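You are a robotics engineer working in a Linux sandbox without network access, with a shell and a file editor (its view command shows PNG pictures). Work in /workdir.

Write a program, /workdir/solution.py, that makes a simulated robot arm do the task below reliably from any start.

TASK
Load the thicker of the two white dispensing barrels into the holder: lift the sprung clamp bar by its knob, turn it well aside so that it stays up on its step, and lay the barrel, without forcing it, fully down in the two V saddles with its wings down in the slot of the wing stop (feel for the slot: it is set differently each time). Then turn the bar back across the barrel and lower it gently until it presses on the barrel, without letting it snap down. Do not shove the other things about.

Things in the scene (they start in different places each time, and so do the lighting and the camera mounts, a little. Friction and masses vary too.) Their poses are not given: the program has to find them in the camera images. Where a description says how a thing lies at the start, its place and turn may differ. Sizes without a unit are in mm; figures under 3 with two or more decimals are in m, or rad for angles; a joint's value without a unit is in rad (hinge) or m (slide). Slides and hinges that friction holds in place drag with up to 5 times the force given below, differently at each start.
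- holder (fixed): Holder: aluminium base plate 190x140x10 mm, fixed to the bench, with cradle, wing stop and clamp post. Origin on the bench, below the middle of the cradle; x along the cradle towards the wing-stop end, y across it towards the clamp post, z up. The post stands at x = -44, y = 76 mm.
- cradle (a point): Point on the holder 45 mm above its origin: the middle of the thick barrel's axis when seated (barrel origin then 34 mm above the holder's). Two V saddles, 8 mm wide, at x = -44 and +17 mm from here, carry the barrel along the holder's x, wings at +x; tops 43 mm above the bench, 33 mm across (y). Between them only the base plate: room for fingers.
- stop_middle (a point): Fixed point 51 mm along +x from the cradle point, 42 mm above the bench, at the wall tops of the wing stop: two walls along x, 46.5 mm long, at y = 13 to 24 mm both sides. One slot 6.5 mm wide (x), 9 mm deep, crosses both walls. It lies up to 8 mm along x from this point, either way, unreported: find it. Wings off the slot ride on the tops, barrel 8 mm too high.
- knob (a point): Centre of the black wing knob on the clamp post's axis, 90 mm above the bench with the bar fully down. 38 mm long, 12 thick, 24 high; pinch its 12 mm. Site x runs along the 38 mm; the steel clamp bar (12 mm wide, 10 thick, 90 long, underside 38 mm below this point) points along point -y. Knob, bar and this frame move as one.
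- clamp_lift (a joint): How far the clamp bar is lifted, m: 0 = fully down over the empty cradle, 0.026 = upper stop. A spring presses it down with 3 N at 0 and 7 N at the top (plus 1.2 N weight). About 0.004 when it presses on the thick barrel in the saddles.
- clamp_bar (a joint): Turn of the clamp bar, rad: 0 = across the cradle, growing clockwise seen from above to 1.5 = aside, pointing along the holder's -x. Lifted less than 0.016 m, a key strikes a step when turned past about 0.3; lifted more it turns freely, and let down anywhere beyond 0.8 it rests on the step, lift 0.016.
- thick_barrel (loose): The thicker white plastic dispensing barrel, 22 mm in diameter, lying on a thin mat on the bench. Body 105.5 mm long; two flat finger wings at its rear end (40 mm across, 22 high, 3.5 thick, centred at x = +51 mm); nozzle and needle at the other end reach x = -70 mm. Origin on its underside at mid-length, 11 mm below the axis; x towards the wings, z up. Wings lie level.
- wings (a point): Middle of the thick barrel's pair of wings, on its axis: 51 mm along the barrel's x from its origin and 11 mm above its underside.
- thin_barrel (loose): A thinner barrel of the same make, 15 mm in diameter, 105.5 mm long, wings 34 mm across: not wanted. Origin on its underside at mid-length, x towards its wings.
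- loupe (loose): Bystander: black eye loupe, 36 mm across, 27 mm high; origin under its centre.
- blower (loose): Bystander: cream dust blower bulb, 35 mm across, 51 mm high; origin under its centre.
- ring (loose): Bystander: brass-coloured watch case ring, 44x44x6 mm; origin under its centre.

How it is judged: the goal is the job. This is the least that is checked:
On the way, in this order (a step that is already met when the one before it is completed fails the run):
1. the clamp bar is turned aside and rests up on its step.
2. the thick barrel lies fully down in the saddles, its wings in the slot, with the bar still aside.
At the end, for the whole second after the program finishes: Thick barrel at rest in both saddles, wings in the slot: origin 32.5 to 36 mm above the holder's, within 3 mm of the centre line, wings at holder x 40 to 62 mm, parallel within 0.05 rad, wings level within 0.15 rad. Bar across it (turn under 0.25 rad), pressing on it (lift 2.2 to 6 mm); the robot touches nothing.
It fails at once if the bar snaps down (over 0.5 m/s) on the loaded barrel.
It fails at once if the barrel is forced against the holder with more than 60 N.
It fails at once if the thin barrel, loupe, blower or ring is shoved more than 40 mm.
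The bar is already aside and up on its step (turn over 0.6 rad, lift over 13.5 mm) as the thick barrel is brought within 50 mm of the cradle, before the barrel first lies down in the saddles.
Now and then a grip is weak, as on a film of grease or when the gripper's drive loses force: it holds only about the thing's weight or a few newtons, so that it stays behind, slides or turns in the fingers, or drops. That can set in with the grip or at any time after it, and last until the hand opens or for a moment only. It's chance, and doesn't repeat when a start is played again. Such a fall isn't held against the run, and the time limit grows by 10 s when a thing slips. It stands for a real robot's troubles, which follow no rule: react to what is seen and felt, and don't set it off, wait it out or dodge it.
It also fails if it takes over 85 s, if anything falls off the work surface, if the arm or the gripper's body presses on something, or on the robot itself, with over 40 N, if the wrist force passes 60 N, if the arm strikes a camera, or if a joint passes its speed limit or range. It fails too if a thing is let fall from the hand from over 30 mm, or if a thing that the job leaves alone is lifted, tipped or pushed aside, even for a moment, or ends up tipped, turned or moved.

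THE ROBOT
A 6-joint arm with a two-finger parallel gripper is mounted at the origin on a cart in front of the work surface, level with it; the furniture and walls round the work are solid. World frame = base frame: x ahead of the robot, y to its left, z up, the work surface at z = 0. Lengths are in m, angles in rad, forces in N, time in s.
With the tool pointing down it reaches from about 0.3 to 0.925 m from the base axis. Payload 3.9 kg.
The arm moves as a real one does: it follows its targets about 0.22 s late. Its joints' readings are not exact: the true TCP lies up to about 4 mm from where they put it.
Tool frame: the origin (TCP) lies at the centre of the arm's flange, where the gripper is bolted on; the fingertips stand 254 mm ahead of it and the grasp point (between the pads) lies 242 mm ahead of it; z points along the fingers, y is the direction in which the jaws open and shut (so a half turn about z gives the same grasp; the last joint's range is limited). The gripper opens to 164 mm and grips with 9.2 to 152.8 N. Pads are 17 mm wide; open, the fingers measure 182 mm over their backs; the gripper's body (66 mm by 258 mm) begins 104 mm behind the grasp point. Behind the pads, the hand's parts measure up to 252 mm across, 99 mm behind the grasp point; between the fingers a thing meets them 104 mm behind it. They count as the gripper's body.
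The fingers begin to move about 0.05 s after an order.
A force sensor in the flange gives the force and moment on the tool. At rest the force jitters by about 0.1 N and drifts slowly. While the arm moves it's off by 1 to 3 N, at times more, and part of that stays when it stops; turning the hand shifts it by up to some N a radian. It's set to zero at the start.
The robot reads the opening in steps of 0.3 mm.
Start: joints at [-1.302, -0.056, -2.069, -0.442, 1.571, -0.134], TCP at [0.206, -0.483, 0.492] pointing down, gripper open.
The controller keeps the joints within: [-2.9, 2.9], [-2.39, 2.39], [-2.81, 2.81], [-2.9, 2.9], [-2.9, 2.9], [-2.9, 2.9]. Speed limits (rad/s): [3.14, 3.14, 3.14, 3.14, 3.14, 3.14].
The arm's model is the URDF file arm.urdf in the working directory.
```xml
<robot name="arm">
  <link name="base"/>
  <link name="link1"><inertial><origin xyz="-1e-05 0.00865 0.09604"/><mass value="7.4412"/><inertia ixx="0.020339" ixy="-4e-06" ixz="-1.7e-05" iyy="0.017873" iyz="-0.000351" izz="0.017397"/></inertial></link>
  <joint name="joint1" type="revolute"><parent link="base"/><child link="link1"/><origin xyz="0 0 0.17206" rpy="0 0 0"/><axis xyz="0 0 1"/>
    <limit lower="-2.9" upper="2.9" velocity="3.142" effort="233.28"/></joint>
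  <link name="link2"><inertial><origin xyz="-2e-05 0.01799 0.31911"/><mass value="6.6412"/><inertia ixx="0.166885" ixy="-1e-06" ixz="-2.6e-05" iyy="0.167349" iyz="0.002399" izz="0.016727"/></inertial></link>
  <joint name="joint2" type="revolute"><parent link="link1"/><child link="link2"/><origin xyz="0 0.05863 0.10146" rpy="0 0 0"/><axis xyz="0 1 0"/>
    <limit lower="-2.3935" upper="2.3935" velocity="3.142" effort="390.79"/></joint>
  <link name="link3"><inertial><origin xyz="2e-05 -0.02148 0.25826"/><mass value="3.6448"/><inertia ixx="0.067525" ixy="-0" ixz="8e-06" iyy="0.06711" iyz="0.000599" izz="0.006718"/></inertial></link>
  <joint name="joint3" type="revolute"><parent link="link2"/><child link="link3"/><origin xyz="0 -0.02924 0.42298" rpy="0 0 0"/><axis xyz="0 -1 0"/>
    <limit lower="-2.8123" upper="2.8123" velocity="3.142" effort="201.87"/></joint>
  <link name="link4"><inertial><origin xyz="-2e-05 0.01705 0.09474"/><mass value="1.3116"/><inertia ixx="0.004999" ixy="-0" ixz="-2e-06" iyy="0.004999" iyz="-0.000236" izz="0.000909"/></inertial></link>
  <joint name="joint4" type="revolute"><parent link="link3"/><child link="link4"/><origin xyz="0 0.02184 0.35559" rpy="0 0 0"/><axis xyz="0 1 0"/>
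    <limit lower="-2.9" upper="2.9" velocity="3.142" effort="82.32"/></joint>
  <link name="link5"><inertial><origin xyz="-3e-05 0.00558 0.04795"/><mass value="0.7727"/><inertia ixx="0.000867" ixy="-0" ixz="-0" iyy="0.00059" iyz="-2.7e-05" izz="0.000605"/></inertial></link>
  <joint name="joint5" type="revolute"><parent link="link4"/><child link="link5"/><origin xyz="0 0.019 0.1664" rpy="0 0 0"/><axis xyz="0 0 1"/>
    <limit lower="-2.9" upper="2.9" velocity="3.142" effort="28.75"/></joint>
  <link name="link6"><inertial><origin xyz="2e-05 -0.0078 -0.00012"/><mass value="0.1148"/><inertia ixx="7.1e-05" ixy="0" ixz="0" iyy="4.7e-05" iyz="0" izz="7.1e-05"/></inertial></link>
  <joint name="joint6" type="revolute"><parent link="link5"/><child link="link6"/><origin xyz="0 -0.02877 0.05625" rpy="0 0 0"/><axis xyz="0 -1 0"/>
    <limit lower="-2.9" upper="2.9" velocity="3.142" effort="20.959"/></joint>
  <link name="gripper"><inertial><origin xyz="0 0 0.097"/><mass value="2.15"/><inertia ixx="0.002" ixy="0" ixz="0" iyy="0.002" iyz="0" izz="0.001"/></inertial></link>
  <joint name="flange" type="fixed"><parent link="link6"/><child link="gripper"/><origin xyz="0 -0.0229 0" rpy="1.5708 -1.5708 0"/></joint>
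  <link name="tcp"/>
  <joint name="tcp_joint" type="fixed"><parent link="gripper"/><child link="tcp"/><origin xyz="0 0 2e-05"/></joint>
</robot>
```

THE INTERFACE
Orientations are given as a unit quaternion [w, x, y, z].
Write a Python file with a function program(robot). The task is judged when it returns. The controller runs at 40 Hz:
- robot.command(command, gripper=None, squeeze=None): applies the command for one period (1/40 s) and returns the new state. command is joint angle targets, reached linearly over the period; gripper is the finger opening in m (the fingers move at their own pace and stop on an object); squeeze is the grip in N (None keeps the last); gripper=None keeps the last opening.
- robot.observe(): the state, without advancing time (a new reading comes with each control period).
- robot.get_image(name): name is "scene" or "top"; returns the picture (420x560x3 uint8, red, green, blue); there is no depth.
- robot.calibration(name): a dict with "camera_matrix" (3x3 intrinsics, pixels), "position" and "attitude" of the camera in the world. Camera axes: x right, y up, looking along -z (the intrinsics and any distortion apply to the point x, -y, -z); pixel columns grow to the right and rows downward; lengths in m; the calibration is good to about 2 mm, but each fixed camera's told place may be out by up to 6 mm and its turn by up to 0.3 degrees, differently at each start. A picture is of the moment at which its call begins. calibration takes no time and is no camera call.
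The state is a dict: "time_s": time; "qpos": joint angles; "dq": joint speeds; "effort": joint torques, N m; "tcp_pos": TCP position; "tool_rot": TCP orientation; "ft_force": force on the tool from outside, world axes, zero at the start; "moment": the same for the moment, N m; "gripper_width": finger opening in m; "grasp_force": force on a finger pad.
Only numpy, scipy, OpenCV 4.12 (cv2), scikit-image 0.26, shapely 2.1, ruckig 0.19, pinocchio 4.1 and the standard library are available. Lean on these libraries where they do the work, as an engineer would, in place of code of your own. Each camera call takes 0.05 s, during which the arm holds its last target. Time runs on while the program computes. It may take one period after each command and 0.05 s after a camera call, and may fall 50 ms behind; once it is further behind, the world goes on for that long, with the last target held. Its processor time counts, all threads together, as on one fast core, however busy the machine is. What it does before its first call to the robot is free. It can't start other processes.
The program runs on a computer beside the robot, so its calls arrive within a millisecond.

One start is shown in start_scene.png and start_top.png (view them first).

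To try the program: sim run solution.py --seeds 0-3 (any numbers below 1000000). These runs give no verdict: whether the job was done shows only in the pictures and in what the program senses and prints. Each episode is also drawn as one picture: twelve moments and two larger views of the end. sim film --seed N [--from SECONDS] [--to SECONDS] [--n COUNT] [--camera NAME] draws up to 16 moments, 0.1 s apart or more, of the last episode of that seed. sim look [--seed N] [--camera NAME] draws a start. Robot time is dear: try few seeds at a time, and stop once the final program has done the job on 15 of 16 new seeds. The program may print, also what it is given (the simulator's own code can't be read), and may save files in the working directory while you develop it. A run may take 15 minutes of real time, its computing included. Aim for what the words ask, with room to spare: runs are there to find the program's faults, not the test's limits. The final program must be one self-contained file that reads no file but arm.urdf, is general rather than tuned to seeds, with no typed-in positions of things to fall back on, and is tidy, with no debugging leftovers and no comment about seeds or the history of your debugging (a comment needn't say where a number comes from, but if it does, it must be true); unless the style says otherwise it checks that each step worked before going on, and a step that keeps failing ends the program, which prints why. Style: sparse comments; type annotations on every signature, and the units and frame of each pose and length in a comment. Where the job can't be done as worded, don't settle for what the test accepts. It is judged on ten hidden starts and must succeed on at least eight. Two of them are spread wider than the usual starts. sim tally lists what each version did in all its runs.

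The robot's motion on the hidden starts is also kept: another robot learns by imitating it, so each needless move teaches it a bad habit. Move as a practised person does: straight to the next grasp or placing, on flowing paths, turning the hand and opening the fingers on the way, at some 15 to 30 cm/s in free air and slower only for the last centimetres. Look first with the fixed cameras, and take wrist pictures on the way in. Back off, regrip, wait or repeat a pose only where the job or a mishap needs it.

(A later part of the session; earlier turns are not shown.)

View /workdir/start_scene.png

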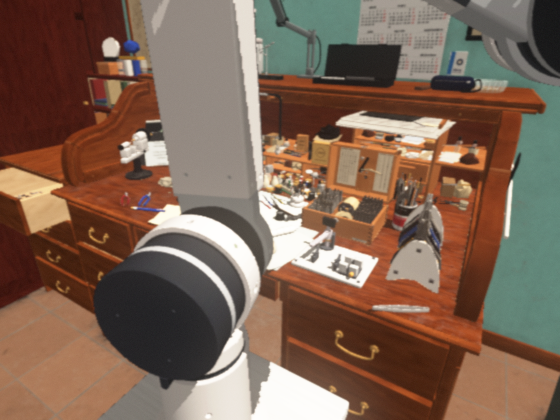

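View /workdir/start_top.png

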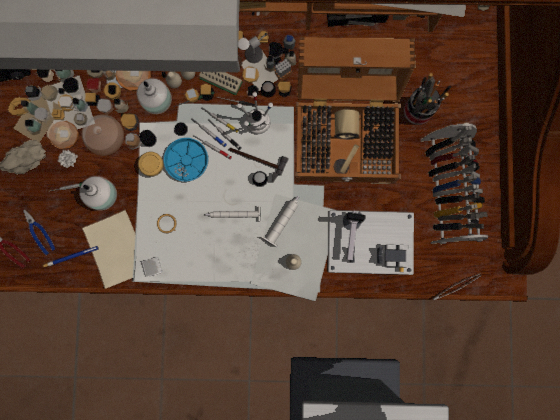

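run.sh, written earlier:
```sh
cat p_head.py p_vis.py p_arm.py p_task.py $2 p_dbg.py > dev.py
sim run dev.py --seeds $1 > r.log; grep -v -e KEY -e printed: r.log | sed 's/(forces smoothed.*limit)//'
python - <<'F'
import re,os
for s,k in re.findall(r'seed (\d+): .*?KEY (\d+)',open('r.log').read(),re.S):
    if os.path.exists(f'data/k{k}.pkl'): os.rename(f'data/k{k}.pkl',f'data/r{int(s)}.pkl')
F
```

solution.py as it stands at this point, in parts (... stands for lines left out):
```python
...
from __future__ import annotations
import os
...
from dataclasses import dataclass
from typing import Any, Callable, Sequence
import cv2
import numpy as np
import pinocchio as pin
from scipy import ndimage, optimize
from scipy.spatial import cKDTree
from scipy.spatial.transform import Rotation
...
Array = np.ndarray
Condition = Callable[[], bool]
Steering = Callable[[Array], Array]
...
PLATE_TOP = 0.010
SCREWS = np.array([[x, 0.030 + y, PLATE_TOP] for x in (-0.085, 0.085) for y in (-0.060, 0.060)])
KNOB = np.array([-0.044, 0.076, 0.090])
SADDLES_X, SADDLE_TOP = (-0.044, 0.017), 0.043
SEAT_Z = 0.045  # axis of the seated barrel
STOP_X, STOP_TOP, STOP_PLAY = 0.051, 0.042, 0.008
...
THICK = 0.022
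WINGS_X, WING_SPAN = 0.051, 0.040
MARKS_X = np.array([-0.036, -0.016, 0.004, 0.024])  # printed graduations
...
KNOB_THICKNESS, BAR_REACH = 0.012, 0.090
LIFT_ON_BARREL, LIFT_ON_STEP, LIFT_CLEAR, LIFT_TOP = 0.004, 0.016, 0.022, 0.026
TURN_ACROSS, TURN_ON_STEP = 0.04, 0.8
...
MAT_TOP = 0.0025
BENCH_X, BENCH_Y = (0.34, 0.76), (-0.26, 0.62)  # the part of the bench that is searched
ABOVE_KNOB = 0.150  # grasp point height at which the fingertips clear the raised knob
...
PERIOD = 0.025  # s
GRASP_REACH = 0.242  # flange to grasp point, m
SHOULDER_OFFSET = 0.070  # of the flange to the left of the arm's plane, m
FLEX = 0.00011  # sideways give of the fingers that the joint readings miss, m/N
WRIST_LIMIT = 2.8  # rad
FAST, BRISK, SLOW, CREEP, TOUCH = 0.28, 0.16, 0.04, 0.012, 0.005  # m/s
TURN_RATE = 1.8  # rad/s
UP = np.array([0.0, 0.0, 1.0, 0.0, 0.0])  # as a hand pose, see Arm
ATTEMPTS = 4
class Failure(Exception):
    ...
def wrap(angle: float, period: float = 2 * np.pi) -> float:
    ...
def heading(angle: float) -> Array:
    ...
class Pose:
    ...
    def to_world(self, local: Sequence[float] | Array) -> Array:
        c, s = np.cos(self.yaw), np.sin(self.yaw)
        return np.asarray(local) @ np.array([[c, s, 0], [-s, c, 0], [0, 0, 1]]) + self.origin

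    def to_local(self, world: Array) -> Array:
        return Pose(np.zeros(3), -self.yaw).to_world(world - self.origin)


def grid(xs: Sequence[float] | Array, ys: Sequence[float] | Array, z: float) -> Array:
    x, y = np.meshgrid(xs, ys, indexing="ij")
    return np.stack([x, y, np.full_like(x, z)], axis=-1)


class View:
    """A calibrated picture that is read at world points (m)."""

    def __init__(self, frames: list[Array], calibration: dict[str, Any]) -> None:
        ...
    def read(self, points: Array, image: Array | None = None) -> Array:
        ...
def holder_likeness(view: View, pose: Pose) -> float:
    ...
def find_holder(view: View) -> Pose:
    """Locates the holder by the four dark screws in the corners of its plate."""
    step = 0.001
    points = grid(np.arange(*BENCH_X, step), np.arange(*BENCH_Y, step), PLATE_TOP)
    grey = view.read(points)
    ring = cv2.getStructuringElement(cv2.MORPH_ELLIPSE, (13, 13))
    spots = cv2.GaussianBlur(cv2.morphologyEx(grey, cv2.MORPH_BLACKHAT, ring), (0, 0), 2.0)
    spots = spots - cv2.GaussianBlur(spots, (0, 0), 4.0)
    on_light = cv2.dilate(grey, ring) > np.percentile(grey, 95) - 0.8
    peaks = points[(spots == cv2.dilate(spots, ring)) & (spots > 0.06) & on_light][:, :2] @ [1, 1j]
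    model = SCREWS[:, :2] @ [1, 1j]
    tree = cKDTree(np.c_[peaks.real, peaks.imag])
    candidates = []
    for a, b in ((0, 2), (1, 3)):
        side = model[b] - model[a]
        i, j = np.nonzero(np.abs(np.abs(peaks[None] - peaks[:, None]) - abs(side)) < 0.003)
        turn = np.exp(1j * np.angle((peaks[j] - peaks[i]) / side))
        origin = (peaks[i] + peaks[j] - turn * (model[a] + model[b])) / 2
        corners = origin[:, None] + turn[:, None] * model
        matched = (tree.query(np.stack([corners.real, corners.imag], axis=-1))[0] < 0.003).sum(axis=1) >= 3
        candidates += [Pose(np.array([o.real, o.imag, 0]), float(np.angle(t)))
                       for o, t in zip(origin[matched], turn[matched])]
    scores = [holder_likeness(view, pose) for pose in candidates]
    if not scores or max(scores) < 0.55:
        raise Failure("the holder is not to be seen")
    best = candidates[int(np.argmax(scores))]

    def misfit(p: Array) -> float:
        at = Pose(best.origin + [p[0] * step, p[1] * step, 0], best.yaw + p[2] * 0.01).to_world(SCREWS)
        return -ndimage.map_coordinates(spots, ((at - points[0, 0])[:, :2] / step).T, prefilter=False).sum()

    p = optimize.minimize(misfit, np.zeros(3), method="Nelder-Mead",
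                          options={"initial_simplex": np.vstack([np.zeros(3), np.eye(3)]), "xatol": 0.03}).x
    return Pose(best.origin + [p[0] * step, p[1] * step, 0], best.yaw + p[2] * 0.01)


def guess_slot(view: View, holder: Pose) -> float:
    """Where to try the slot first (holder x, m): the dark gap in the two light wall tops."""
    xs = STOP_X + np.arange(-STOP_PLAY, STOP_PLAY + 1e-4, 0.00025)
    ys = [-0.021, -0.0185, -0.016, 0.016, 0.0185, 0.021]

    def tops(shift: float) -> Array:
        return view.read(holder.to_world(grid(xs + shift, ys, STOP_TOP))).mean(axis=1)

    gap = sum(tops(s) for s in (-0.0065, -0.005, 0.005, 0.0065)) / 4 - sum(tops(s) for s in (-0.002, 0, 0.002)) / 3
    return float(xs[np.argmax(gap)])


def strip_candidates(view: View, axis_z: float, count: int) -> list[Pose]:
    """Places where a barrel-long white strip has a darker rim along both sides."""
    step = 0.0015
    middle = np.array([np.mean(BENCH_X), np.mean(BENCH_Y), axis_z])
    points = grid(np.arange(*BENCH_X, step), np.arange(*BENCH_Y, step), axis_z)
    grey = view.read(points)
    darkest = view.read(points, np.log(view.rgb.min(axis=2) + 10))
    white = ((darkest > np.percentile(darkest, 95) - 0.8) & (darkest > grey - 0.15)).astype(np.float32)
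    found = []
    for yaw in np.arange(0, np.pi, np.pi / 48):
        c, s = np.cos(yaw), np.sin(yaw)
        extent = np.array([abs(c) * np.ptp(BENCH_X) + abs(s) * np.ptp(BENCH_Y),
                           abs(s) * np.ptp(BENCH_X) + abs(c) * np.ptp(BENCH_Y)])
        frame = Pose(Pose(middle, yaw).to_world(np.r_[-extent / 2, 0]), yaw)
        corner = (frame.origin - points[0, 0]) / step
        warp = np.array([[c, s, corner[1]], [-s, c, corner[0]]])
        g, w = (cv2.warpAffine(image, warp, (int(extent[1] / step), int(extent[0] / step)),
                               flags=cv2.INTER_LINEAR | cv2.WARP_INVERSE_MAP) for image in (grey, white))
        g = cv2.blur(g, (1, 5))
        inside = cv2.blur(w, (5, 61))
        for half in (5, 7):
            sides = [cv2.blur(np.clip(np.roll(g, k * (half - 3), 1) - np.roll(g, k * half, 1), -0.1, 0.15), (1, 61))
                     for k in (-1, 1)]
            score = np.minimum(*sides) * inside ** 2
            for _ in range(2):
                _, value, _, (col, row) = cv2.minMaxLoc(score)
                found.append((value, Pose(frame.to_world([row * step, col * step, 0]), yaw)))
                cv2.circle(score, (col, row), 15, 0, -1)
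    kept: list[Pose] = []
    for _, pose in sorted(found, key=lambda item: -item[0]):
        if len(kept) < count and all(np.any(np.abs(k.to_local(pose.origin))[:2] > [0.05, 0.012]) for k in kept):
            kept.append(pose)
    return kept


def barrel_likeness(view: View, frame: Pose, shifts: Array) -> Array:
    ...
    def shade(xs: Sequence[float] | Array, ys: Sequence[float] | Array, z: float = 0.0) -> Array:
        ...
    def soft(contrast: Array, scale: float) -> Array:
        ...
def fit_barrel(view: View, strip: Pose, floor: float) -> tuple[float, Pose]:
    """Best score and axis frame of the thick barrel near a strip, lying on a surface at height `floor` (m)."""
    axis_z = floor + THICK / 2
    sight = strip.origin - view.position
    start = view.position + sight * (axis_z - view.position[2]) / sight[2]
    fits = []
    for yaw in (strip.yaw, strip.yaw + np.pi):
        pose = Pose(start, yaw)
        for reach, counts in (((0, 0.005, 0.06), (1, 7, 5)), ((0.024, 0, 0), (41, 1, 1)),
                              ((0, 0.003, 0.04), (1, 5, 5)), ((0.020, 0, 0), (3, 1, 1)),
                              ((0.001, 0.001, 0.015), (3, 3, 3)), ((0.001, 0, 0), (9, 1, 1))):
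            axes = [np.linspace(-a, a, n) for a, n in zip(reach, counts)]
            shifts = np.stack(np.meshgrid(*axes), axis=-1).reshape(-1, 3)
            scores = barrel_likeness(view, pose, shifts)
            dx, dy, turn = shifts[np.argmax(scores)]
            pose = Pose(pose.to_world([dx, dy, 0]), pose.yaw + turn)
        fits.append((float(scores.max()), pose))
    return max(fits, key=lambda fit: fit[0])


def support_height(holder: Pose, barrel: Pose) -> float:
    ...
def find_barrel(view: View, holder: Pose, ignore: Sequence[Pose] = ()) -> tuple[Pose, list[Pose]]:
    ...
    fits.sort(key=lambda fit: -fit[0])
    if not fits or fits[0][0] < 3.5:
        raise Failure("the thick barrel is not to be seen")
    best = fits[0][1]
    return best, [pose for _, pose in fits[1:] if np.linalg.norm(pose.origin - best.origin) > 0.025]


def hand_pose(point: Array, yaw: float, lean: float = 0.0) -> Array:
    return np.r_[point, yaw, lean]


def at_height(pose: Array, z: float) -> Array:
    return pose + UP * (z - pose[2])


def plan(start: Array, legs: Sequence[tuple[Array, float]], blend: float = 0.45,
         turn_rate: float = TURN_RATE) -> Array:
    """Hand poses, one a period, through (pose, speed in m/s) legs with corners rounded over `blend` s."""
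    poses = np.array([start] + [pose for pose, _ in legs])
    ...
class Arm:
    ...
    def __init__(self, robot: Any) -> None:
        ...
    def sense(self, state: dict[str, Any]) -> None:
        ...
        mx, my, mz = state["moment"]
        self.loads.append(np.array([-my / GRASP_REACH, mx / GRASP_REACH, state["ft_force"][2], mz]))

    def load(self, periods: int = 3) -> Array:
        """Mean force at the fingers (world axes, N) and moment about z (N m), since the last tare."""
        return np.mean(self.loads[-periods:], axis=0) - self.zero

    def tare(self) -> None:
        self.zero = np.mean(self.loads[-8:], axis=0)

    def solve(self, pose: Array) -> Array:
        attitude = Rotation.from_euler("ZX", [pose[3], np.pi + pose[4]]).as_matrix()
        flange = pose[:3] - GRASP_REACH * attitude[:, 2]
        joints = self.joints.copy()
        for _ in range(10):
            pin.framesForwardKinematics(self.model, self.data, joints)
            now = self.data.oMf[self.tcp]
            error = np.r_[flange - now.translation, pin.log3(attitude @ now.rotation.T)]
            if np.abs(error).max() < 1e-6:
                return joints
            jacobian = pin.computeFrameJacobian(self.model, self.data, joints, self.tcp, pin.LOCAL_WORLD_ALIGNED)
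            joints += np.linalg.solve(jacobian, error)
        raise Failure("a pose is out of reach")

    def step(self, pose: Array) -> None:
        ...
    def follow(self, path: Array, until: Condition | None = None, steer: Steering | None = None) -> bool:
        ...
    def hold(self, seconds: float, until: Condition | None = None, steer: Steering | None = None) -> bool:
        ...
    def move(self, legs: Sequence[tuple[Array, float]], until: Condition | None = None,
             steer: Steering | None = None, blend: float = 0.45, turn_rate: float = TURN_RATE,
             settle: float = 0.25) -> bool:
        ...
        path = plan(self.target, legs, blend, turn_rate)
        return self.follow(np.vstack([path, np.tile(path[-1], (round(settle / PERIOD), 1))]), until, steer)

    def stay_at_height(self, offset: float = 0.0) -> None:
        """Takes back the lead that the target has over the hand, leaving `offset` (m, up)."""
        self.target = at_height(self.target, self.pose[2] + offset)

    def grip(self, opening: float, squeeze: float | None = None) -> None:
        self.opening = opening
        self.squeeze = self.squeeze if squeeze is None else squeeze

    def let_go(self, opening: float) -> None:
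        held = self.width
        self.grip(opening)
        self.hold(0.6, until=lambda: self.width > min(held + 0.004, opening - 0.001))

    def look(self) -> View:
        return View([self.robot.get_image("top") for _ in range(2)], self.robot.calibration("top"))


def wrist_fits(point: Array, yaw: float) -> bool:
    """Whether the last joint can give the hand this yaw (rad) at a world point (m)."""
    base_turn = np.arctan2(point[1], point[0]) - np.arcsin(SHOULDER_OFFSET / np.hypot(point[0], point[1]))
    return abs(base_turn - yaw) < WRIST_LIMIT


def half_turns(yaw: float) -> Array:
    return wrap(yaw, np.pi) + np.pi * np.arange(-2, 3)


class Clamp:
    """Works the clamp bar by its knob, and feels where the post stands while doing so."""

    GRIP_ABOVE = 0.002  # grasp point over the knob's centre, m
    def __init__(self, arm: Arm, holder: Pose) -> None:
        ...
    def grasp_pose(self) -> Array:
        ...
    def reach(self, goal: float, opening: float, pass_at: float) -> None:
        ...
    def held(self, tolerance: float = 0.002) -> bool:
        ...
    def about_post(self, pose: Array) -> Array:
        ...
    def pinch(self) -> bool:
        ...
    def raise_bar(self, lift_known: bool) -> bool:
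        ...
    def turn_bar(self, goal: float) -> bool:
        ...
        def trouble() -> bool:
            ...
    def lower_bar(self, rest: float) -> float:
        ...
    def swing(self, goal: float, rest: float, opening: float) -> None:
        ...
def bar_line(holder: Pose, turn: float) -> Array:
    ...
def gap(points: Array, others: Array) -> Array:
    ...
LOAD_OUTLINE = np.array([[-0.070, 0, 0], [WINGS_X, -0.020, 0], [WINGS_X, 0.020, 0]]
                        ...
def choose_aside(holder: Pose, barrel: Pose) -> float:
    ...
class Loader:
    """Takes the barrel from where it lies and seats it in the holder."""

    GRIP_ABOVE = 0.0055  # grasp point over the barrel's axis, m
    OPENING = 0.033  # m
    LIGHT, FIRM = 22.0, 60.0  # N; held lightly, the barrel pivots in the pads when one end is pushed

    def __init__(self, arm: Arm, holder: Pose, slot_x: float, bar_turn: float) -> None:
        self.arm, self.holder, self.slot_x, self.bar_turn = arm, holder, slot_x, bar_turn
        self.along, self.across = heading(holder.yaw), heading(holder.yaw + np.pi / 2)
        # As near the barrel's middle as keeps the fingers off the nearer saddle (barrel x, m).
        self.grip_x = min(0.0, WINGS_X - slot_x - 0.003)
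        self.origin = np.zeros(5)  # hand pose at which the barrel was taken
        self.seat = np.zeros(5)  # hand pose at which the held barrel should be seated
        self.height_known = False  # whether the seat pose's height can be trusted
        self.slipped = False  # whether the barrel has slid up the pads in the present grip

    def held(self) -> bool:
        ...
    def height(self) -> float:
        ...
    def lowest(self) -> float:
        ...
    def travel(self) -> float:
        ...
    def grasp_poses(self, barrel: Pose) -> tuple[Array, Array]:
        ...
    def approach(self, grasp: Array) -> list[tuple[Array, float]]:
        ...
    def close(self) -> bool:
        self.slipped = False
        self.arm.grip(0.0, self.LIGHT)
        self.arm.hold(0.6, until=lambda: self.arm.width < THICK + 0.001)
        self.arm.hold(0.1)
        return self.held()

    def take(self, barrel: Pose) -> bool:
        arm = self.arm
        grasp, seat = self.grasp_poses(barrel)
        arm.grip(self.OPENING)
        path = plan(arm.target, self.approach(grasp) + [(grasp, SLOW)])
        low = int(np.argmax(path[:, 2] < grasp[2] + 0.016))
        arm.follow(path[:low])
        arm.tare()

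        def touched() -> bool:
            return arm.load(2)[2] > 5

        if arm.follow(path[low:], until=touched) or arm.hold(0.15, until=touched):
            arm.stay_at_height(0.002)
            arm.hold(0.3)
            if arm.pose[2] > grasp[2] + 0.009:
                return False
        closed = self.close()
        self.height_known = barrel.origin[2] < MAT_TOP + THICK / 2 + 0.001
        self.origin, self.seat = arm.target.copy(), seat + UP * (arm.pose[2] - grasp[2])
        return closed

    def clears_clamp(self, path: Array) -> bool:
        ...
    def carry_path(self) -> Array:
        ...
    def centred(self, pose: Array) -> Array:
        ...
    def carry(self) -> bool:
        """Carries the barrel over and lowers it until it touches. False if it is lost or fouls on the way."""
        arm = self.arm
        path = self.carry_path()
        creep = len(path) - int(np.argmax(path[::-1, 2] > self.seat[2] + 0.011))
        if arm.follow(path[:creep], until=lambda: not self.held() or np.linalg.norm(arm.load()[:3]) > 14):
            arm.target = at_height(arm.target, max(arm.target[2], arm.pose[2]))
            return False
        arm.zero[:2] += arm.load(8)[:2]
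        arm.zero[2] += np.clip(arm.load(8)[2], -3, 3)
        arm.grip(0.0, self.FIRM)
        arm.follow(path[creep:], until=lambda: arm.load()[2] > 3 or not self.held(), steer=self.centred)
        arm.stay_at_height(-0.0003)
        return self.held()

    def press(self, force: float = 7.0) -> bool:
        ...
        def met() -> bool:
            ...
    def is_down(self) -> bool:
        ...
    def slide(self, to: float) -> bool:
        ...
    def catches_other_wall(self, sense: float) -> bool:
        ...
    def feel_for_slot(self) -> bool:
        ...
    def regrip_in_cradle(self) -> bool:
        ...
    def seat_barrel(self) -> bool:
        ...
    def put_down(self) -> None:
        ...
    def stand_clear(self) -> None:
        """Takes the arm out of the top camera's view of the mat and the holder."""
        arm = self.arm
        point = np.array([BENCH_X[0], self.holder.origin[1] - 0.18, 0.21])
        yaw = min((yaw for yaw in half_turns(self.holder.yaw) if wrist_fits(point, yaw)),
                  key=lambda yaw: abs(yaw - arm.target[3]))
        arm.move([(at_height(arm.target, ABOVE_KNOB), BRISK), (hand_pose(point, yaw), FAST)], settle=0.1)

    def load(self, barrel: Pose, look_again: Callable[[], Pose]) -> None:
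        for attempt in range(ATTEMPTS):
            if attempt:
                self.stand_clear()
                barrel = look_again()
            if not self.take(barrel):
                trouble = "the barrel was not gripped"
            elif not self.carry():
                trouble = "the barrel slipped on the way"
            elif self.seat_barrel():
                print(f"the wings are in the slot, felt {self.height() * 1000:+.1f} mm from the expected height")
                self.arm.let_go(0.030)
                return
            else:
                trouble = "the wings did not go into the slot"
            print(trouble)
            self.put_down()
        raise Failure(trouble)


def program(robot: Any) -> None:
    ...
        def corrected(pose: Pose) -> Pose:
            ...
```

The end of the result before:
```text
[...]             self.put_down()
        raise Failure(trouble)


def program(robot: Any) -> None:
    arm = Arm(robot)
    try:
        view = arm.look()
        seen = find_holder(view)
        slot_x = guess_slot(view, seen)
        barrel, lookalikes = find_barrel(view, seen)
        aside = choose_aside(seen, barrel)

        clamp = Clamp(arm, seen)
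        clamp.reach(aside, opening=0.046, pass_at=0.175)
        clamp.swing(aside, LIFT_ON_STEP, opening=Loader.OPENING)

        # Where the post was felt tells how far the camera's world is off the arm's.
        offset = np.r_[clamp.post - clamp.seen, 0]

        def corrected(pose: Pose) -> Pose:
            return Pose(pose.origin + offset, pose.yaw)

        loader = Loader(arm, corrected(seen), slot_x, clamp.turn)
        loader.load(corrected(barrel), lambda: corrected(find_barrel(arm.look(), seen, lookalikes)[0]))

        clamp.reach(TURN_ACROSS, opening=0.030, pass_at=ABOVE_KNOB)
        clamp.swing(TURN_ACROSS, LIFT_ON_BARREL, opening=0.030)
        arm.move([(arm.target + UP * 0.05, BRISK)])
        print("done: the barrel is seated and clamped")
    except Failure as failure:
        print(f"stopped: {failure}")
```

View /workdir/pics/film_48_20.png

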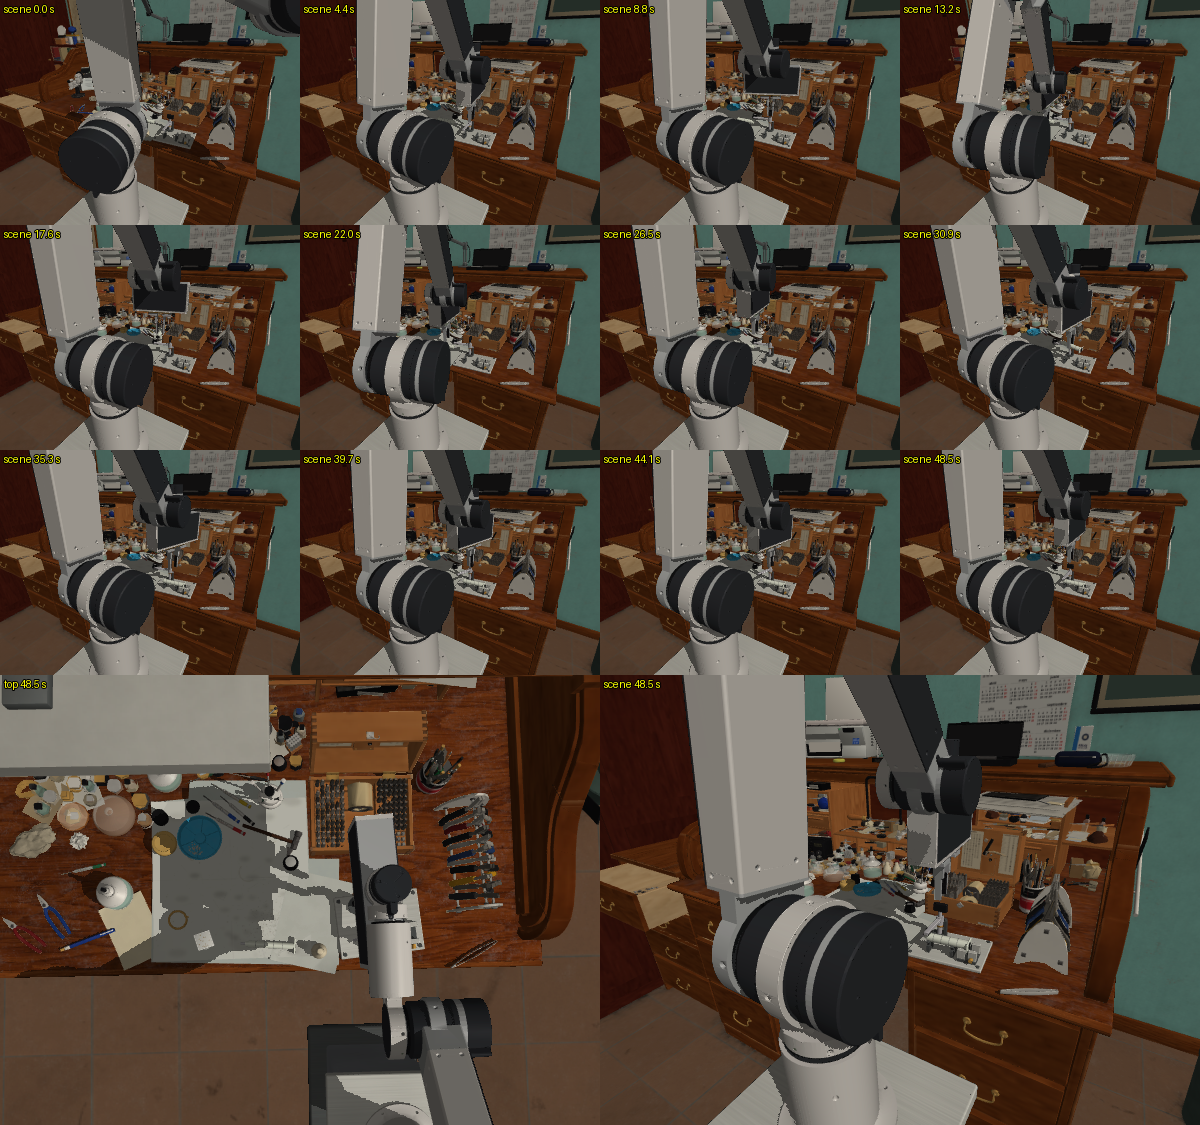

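```bash
cd /workdir; python - <<'E'
s=open('solution.py').read()
def sub(a,b):
    global s;assert a in s,a;s=s.replace(a,b)
sub('''    def tare(self) -> None:
        self.zero = np.mean(self.loads[-8:], axis=0)
''','''    def tare(self, limit: float = np.inf) -> None:
        """Takes the present load, up to `limit` (N), as zero."""
        self.zero = self.zero + np.clip(self.load(8), -limit, limit)
''')
sub("        arm.zero[:2] += arm.load(8)[:2]\n        arm.zero[2] += np.clip(arm.load(8)[2], -3, 3)\n","        arm.tare(limit=3.5)\n")
sub("    gap = sum(tops(s)","    dip = sum(tops(s)");sub("np.argmax(gap)","np.argmax(dip)")
sub("z: float) -> Array:\n    x, y =",'z: float) -> Array:\n    """Points (m) in the frame of the arguments, shaped (len(xs), len(ys), 3)."""\n    x, y =')
sub('lean: float = 0.0) -> Array:\n','lean: float = 0.0) -> Array:\n    """A hand pose (see Arm) from a world point (m) and angles (rad)."""\n')
sub('def at_height(pose: Array, z: float) -> Array:\n','def at_height(pose: Array, z: float) -> Array:\n    """The hand pose moved to world height `z` (m)."""\n')
sub('def half_turns(yaw: float) -> Array:\n','def half_turns(yaw: float) -> Array:\n    """The hand yaws (rad) that give the same grasp."""\n')
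sub('''Locates the holder by the four dark screws in the corners of its plate.''','''The holder's frame in the world, from the four dark screws in the corners of its plate.''')
sub('''Places where a barrel-long white strip has a darker rim along both sides.''','''World frames at height `axis_z` (m) where a barrel-long white strip has a darker rim along both sides.''')
sub('    def solve(self, pose: Array) -> Array:\n','    def solve(self, pose: Array) -> Array:\n        """Joint angles (rad) for a hand pose, near the present ones."""\n')
sub('squeeze: float | None = None) -> None:\n','squeeze: float | None = None) -> None:\n        """Sets the opening (m) and squeeze (N) that go out with the next steps."""\n')
sub('    def let_go(self, opening: float) -> None:\n','    def let_go(self, opening: float) -> None:\n        """Opens to `opening` (m), waiting only until the fingers are free."""\n')
sub('    def take(self, barrel: Pose) -> bool:\n','    def take(self, barrel: Pose) -> bool:\n        """Grips the barrel at its axis frame (world), stopping short if the fingertips touch down."""\n')
sub('look_again: Callable[[], Pose]) -> None:\n','look_again: Callable[[], Pose]) -> None:\n        """Seats the barrel, given its axis frame (world); after a mishap, `look_again` gives the new one."""\n')
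sub("    def __init__(self, arm: Arm, holder: Pose, slot_x: float, bar_turn: float) -> None:\n","    def __init__(self, arm: Arm, holder: Pose, slot_x: float, bar_turn: float) -> None:\n        \"\"\"`holder` is in the world as the arm knows it; `slot_x` is holder x in m; `bar_turn` is in rad.\"\"\"\n")
sub("        for reach, counts in (((0, 0.005","        # Coarse to fine: reach (along m, across m, turn rad) and number of samples.\n        for reach, counts in (((0, 0.005")
open('solution.py','w').write(s)
E
awk 'length>120{print FILENAME": "FNR}' solution.py; grep -n DBG solution.py; sim run solution.py --seeds 125,147,163,171 | sed 's/(forces smoothed.*limit)//' | grep -v printed:
```

```text
seed 125: ran (27.41 s, 0.63 s of it while the program computed)
  peaks : {'wrist_N': 13.84, 'joint_speed': 0.69}
    the bar rests at turn 1.38 rad, felt lift 16.0 mm
    the wings are in the slot, felt -0.7 mm from the expected height
    the bar rests at turn 0.04 rad, felt lift 3.7 mm
    done: the barrel is seated and clamped
seed 147: ran (26.72 s, 0.62 s of it while the program computed)
  peaks : {'wrist_N': 14.08, 'joint_speed': 0.58}
    the bar rests at turn 1.26 rad, felt lift 16.0 mm
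    the wings are in the slot, felt -0.2 mm from the expected height
    the bar rests at turn 0.04 rad, felt lift 3.5 mm
    done: the barrel is seated and clamped
seed 163: ran (26.51 s, 0.61 s of it while the program computed)
  peaks : {'wrist_N': 11.74, 'joint_speed': 0.61}
    the bar rests at turn 1.38 rad, felt lift 15.9 mm
    the wings are in the slot, felt -0.5 mm from the expected height
    the bar rests at turn 0.04 rad, felt lift 3.6 mm
    done: the barrel is seated and clamped
seed 171: ran (33.43 s, 1.06 s of it while the program computed)
  peaks : {'wrist_N': 18.15, 'joint_speed': 0.58}
    the bar rests at turn 1.32 rad, felt lift 16.1 mm
    the barrel slipped on the way
    the wings are in the slot, felt -0.1 mm from the expected height
    the bar rests at turn 0.04 rad, felt lift 3.4 mm
    done: the barrel is seated and clamped
seed 125 drawn, picture: /workdir/pics/film_52_125.png
seed 147 drawn, picture: /workdir/pics/film_52_147.png
seed 163 drawn, picture: /workdir/pics/film_52_163.png
seed 171 drawn, picture: /workdir/pics/film_52_171.png
4 run
```

```bash
cd /workdir; sim run solution.py --seeds 5000-5007 | sed 's/(forces smoothed.*limit)//' | grep -v printed:
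```

```text
seed 5000: ran (26.21 s, 0.71 s of it while the program computed)
  peaks : {'wrist_N': 17.71, 'joint_speed': 0.55}
    the bar rests at turn 1.38 rad, felt lift 16.0 mm
    the wings are in the slot, felt -0.2 mm from the expected height
    the bar rests at turn 0.04 rad, felt lift 3.4 mm
    done: the barrel is seated and clamped
seed 5001: ran (26.91 s, 0.63 s of it while the program computed)
  peaks : {'wrist_N': 10.93, 'joint_speed': 0.6}
    the bar rests at turn 1.38 rad, felt lift 16.0 mm
    the wings are in the slot, felt -0.8 mm from the expected height
    the bar rests at turn 0.04 rad, felt lift 3.7 mm
    done: the barrel is seated and clamped
seed 5002: ran (27.62 s, 0.64 s of it while the program computed)
  peaks : {'wrist_N': 15.76, 'joint_speed': 0.53}
    the bar rests at turn 1.38 rad, felt lift 15.8 mm
    the wings are in the slot, felt -0.3 mm from the expected height
    the bar rests at turn 0.04 rad, felt lift 3.4 mm
    done: the barrel is seated and clamped
seed 5003: ran (26.05 s, 0.62 s of it while the program computed)
  peaks : {'wrist_N': 15.86, 'joint_speed': 0.62}
    the bar rests at turn 1.38 rad, felt lift 16.0 mm
    the wings are in the slot, felt -0.3 mm from the expected height
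    the bar rests at turn 0.04 rad, felt lift 3.3 mm
    done: the barrel is seated and clamped
seed 5004: ran (26.83 s, 0.63 s of it while the program computed)
  peaks : {'wrist_N': 15.8, 'joint_speed': 0.67}
    the bar rests at turn 1.38 rad, felt lift 16.0 mm
    the wings are in the slot, felt -0.1 mm from the expected height
    the bar rests at turn 0.04 rad, felt lift 3.5 mm
    done: the barrel is seated and clamped
seed 5005: ran (27.75 s, 0.88 s of it while the program computed)
  peaks : {'wrist_N': 10.36, 'joint_speed': 0.53}
    the bar rests at turn 1.38 rad, felt lift 16.0 mm
    the wings are in the slot, felt +0.0 mm from the expected height
    the bar rests at turn 0.04 rad, felt lift 3.7 mm
    done: the barrel is seated and clamped
seed 5006: ran (28.51 s, 0.61 s of it while the program computed)
  peaks : {'wrist_N': 13.08, 'joint_speed': 0.54}
    the bar rests at turn 1.38 rad, felt lift 16.0 mm
    the wings are in the slot, felt +0.4 mm from the expected height
    the bar rests at turn 0.04 rad, felt lift 3.5 mm
    done: the barrel is seated and clamped
seed 5007: ran (26.39 s, 0.77 s of it while the program computed)
  peaks : {'wrist_N': 13.47, 'joint_speed': 0.6}
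    the bar rests at turn 1.38 rad, felt lift 16.0 mm
    the wings are in the slot, felt -0.1 mm from the expected height
    the bar rests at turn 0.04 rad, felt lift 3.6 mm
    done: the barrel is seated and clamped
seed 5000 drawn, picture: /workdir/pics/film_60_5000.png
seed 5001 drawn, picture: /workdir/pics/film_60_5001.png
seed 5002 drawn, picture: /workdir/pics/film_60_5002.png
seed 5003 drawn, picture: /workdir/pics/film_60_5003.png
seed 5004 drawn, picture: /workdir/pics/film_60_5004.png
seed 5005 drawn, picture: /workdir/pics/film_60_5005.png
seed 5006 drawn, picture: /workdir/pics/film_60_5006.png
seed 5007 drawn, picture: /workdir/pics/film_60_5007.png
8 run
```

```bash
cd /workdir; sim run solution.py --seeds 5008-5015 | sed 's/(forces smoothed.*limit)//' | grep -v -e printed: -e drawn; sim tally; python - <<'E'
import cv2,glob,numpy as np
T=[]
for s in range(5000,5016):
    im=cv2.imread(sorted(glob.glob(f'pics/film_*_{s}.png'))[-1]);c=cv2.resize(im[885:990,885:1020],None,fx=3.5,fy=3.5,interpolation=cv2.INTER_CUBIC);cv2.putText(c,str(s),(4,20),0,.7,(0,255,255),2);T.append(c)
cv2.imwrite('z.png',np.vstack([np.hstack(T[i:i+4]) for i in range(0,16,4)]))
E
```

View /workdir/z.png

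```text
seed 5008: ran (26.81 s, 0.46 s of it while the program computed)
  peaks : {'wrist_N': 10.31, 'joint_speed': 0.72}
    the bar rests at turn 1.38 rad, felt lift 16.0 mm
    the wings are in the slot, felt +0.4 mm from the expected height
    the bar rests at turn 0.04 rad, felt lift 3.7 mm
    done: the barrel is seated and clamped
seed 5009: ran (27.25 s, 0.53 s of it while the program computed)
  peaks : {'wrist_N': 12.62, 'joint_speed': 0.68}
    the bar rests at turn 1.38 rad, felt lift 16.0 mm
    the wings are in the slot, felt +0.1 mm from the expected height
    the bar rests at turn 0.04 rad, felt lift 3.4 mm
    done: the barrel is seated and clamped
seed 5010: ran (29.83 s, 0.56 s of it while the program computed)
  peaks : {'wrist_N': 21.9, 'joint_speed': 0.58}
    the bar rests at turn 1.38 rad, felt lift 16.0 mm
    the wings are in the slot, felt +3.0 mm from the expected height
    the bar rests at turn 0.04 rad, felt lift 3.7 mm
    done: the barrel is seated and clamped
seed 5011: ran (26.3 s, 0.53 s of it while the program computed)
  peaks : {'wrist_N': 18.1, 'joint_speed': 0.69}
    the bar rests at turn 1.38 rad, felt lift 16.2 mm
    the wings are in the slot, felt -0.4 mm from the expected height
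    the bar rests at turn 0.04 rad, felt lift 3.2 mm
    done: the barrel is seated and clamped
seed 5012: ran (25.62 s, 0.42 s of it while the program computed)
  peaks : {'wrist_N': 15.6, 'joint_speed': 0.59}
    the bar rests at turn 1.38 rad, felt lift 16.0 mm
    the wings are in the slot, felt -0.3 mm from the expected height
    the bar rests at turn 0.04 rad, felt lift 3.6 mm
    done: the barrel is seated and clamped
seed 5013: ran (27.01 s, 0.61 s of it while the program computed)
  peaks : {'wrist_N': 11.82, 'joint_speed': 0.58}
    the bar rests at turn 1.38 rad, felt lift 16.0 mm
    the wings are in the slot, felt -0.5 mm from the expected height
    the bar rests at turn 0.04 rad, felt lift 3.9 mm
    done: the barrel is seated and clamped
seed 5014: ran (34.0 s, 0.95 s of it while the program computed)
  peaks : {'wrist_N': 16.71, 'joint_speed': 0.59}
    the bar rests at turn 1.38 rad, felt lift 16.0 mm
    the barrel slipped on the way
    the wings are in the slot, felt -0.0 mm from the expected height
    the bar rests at turn 0.04 rad, felt lift 3.5 mm
    done: the barrel is seated and clamped
seed 5015: ran (26.73 s, 0.61 s of it while the program computed)
  peaks : {'wrist_N': 10.05, 'joint_speed': 0.54}
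    the bar rests at turn 1.38 rad, felt lift 16.0 mm
    the wings are in the slot, felt -0.1 mm from the expected height
    the bar rests at turn 0.04 rad, felt lift 3.4 mm
    done: the barrel is seated and clamped
8 run
versions 1-1: 2 runs
version 2, grab.py: 16 runs, on seeds 0-15; peak wrist force 0 N, highest fall 0 mm, largest shift of a thing to be left alone 0 mm
version 3, e1.py: 1 runs, on seeds 0; peak wrist force 20 N, highest fall 0 mm, largest shift of a thing to be left alone 0 mm
version 4, dev.py: 2 runs, on seeds 0-1; peak wrist force 28 N, highest fall 0 mm, largest shift of a thing to be left alone 0 mm
version 5, dev.py: 4 runs, on seeds 1-2,10,12; peak wrist force 30 N, highest fall 0 mm, largest shift of a thing to be left alone 0 mm
version 6, dev.py: 4 runs, on seeds 1,3-4,6; peak wrist force 22 N, highest fall 0 mm, largest shift of a thing to be left alone 0 mm
version 7, dev.py: 4 runs, on seeds 5,7-9; peak wrist force 40 N, highest fall 652 mm, largest shift of a thing to be left alone 7 mm
version 8, dev.py: 2 runs, on seeds 1,9; peak wrist force 16 N, highest fall 0 mm, largest shift of a thing to be left alone 0 mm
version 9, dev.py: 1 runs, on seeds 9; peak wrist force 11 N, highest fall 0 mm, largest shift of a thing to be left alone 0 mm
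version 10, dev.py: 8 runs, on seeds 20-27; peak wrist force 18 N, highest fall 0 mm, largest shift of a thing to be left alone 0 mm
version 11, dev.py: 3 runs, on seeds 20,22,25; peak wrist force 26 N, highest fall 0 mm, largest shift of a thing to be left alone 0 mm
version 12, dev.py: 1 runs, on seeds 20; peak wrist force 28 N, highest fall 0 mm, largest shift of a thing to be left alone 0 mm
version 13, solution.py as it stands: 20 runs, on seeds 125,147,163,171,5000-5015; peak wrist force 22 N, highest fall 0 mm, largest shift of a thing to be left alone 0 mm
```

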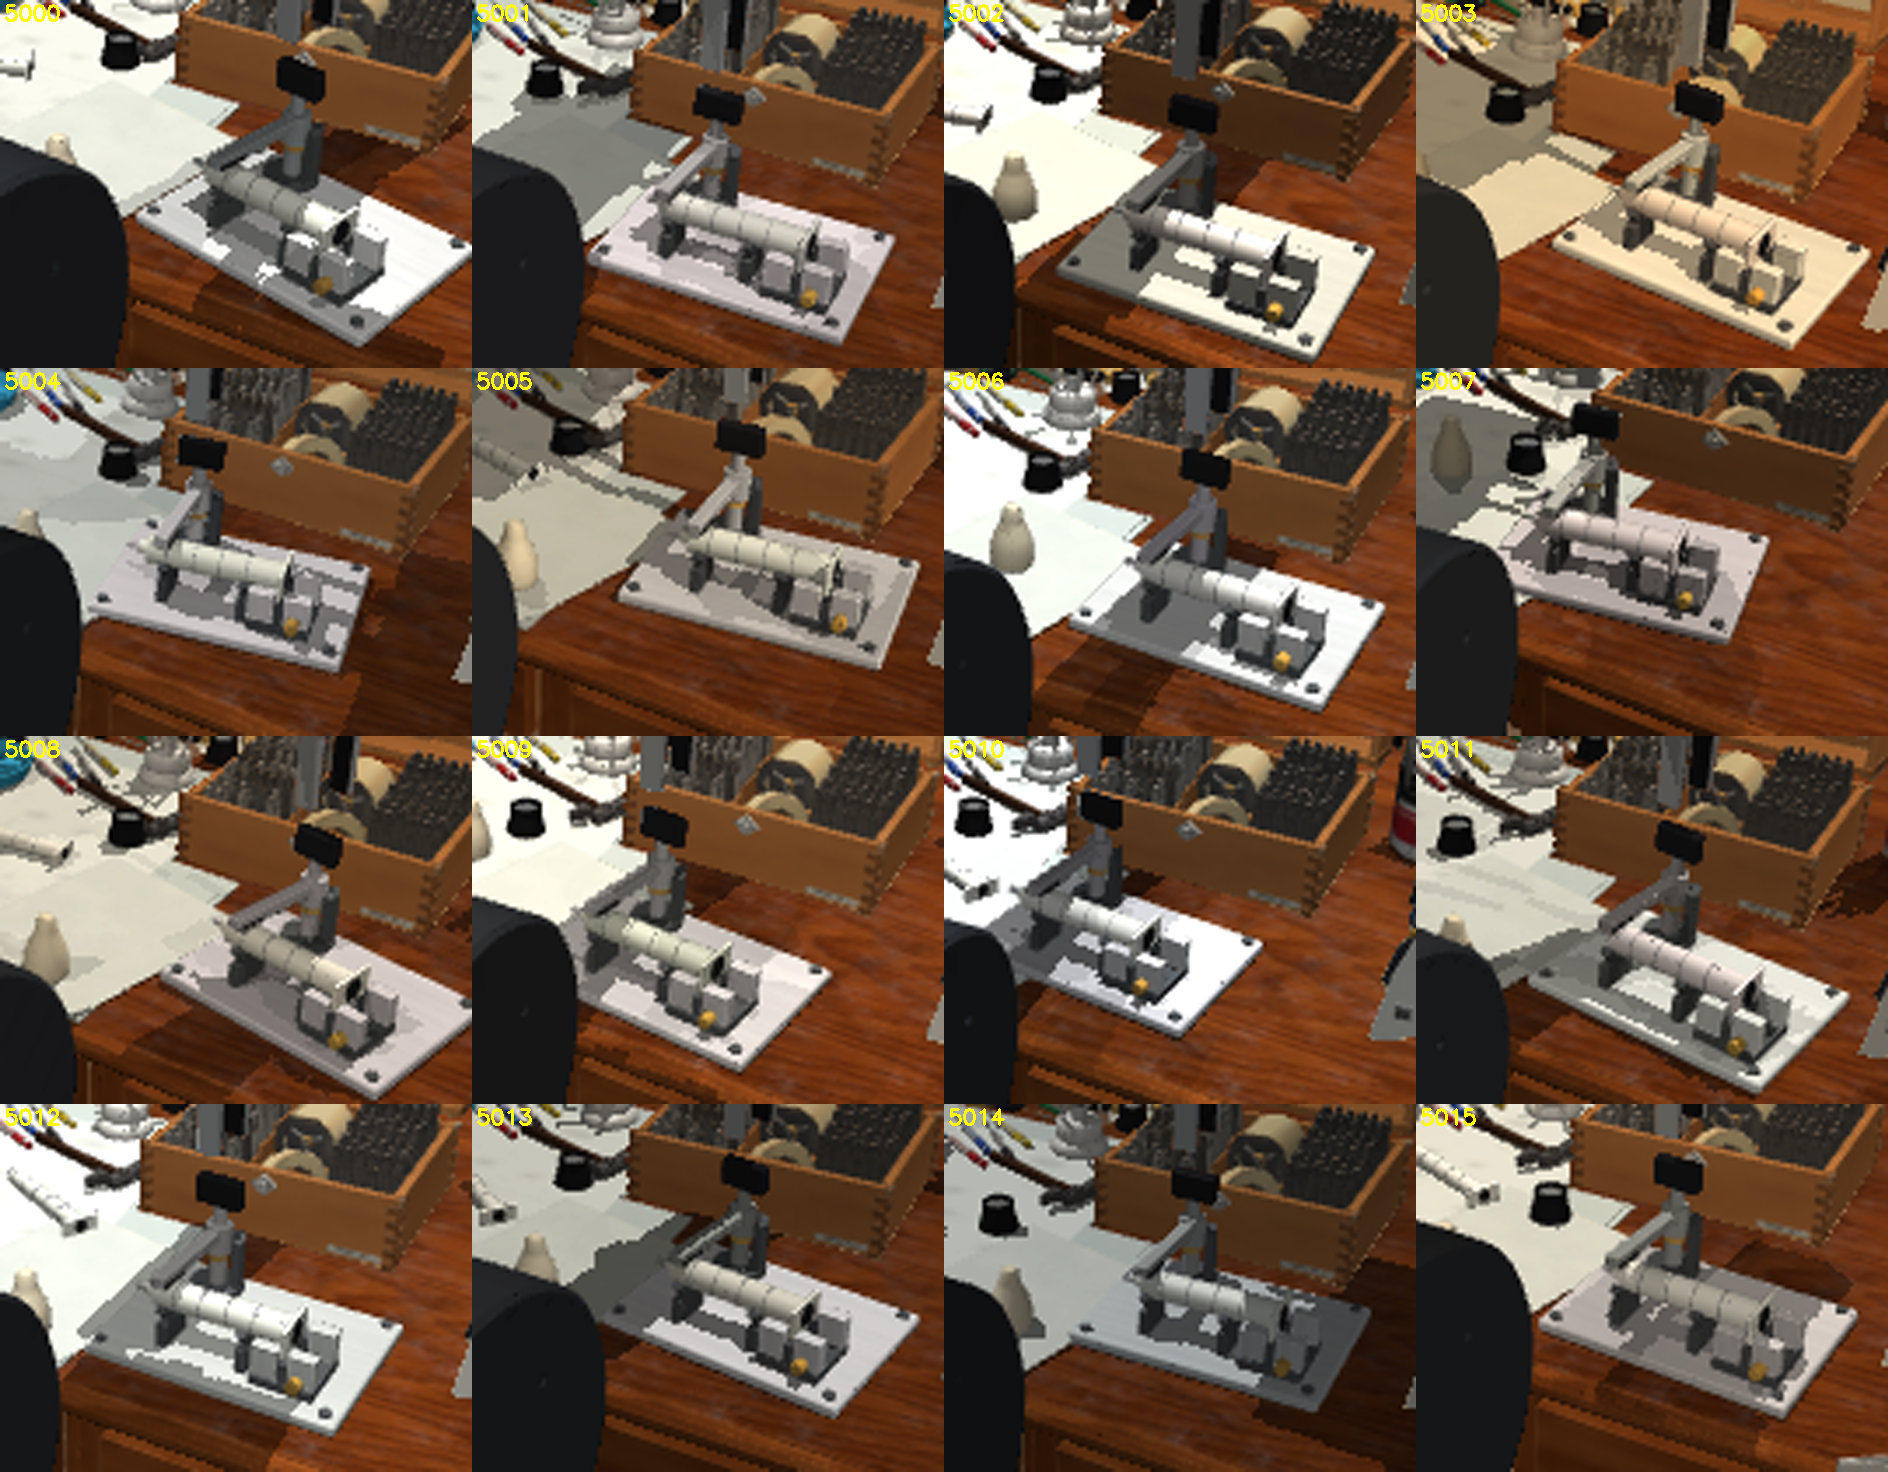

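```bash
cd /workdir; python - <<'E'
import cv2,glob,numpy as np
T=[]
for s,(y,x) in((5010,(925,895)),(5009,(932,905))):
    im=cv2.imread(sorted(glob.glob(f'pics/film_*_{s}.png'))[-1]);T.append(cv2.resize(im[y:y+55,x:x+70],None,fx=12,fy=12,interpolation=cv2.INTER_CUBIC))
cv2.imwrite('z.png',np.hstack(T))
E
mkdir -p dev && mv p_*.py p_vis.bak b?.py inj*.py e1* an.py h1.py lk.py dv.py pl.py show.py grab.py dev.py run.sh *.log H.pkl data looks dev/ ; ls
```

View /workdir/z.png

```text
arm.urdf
dev
pics
s.png
solution.py
start_scene.png
start_top.png
t.png
z.png
z2.png
z3.png
```

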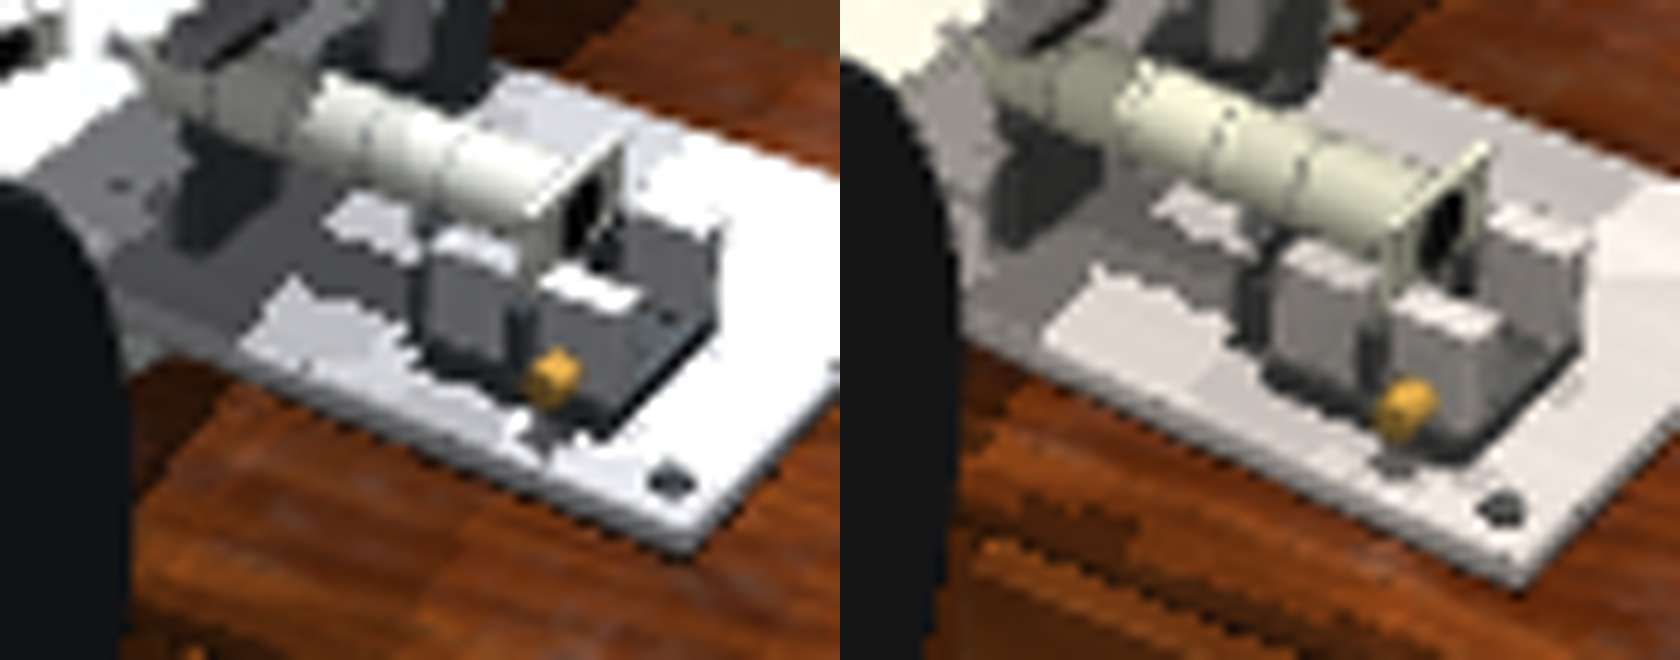

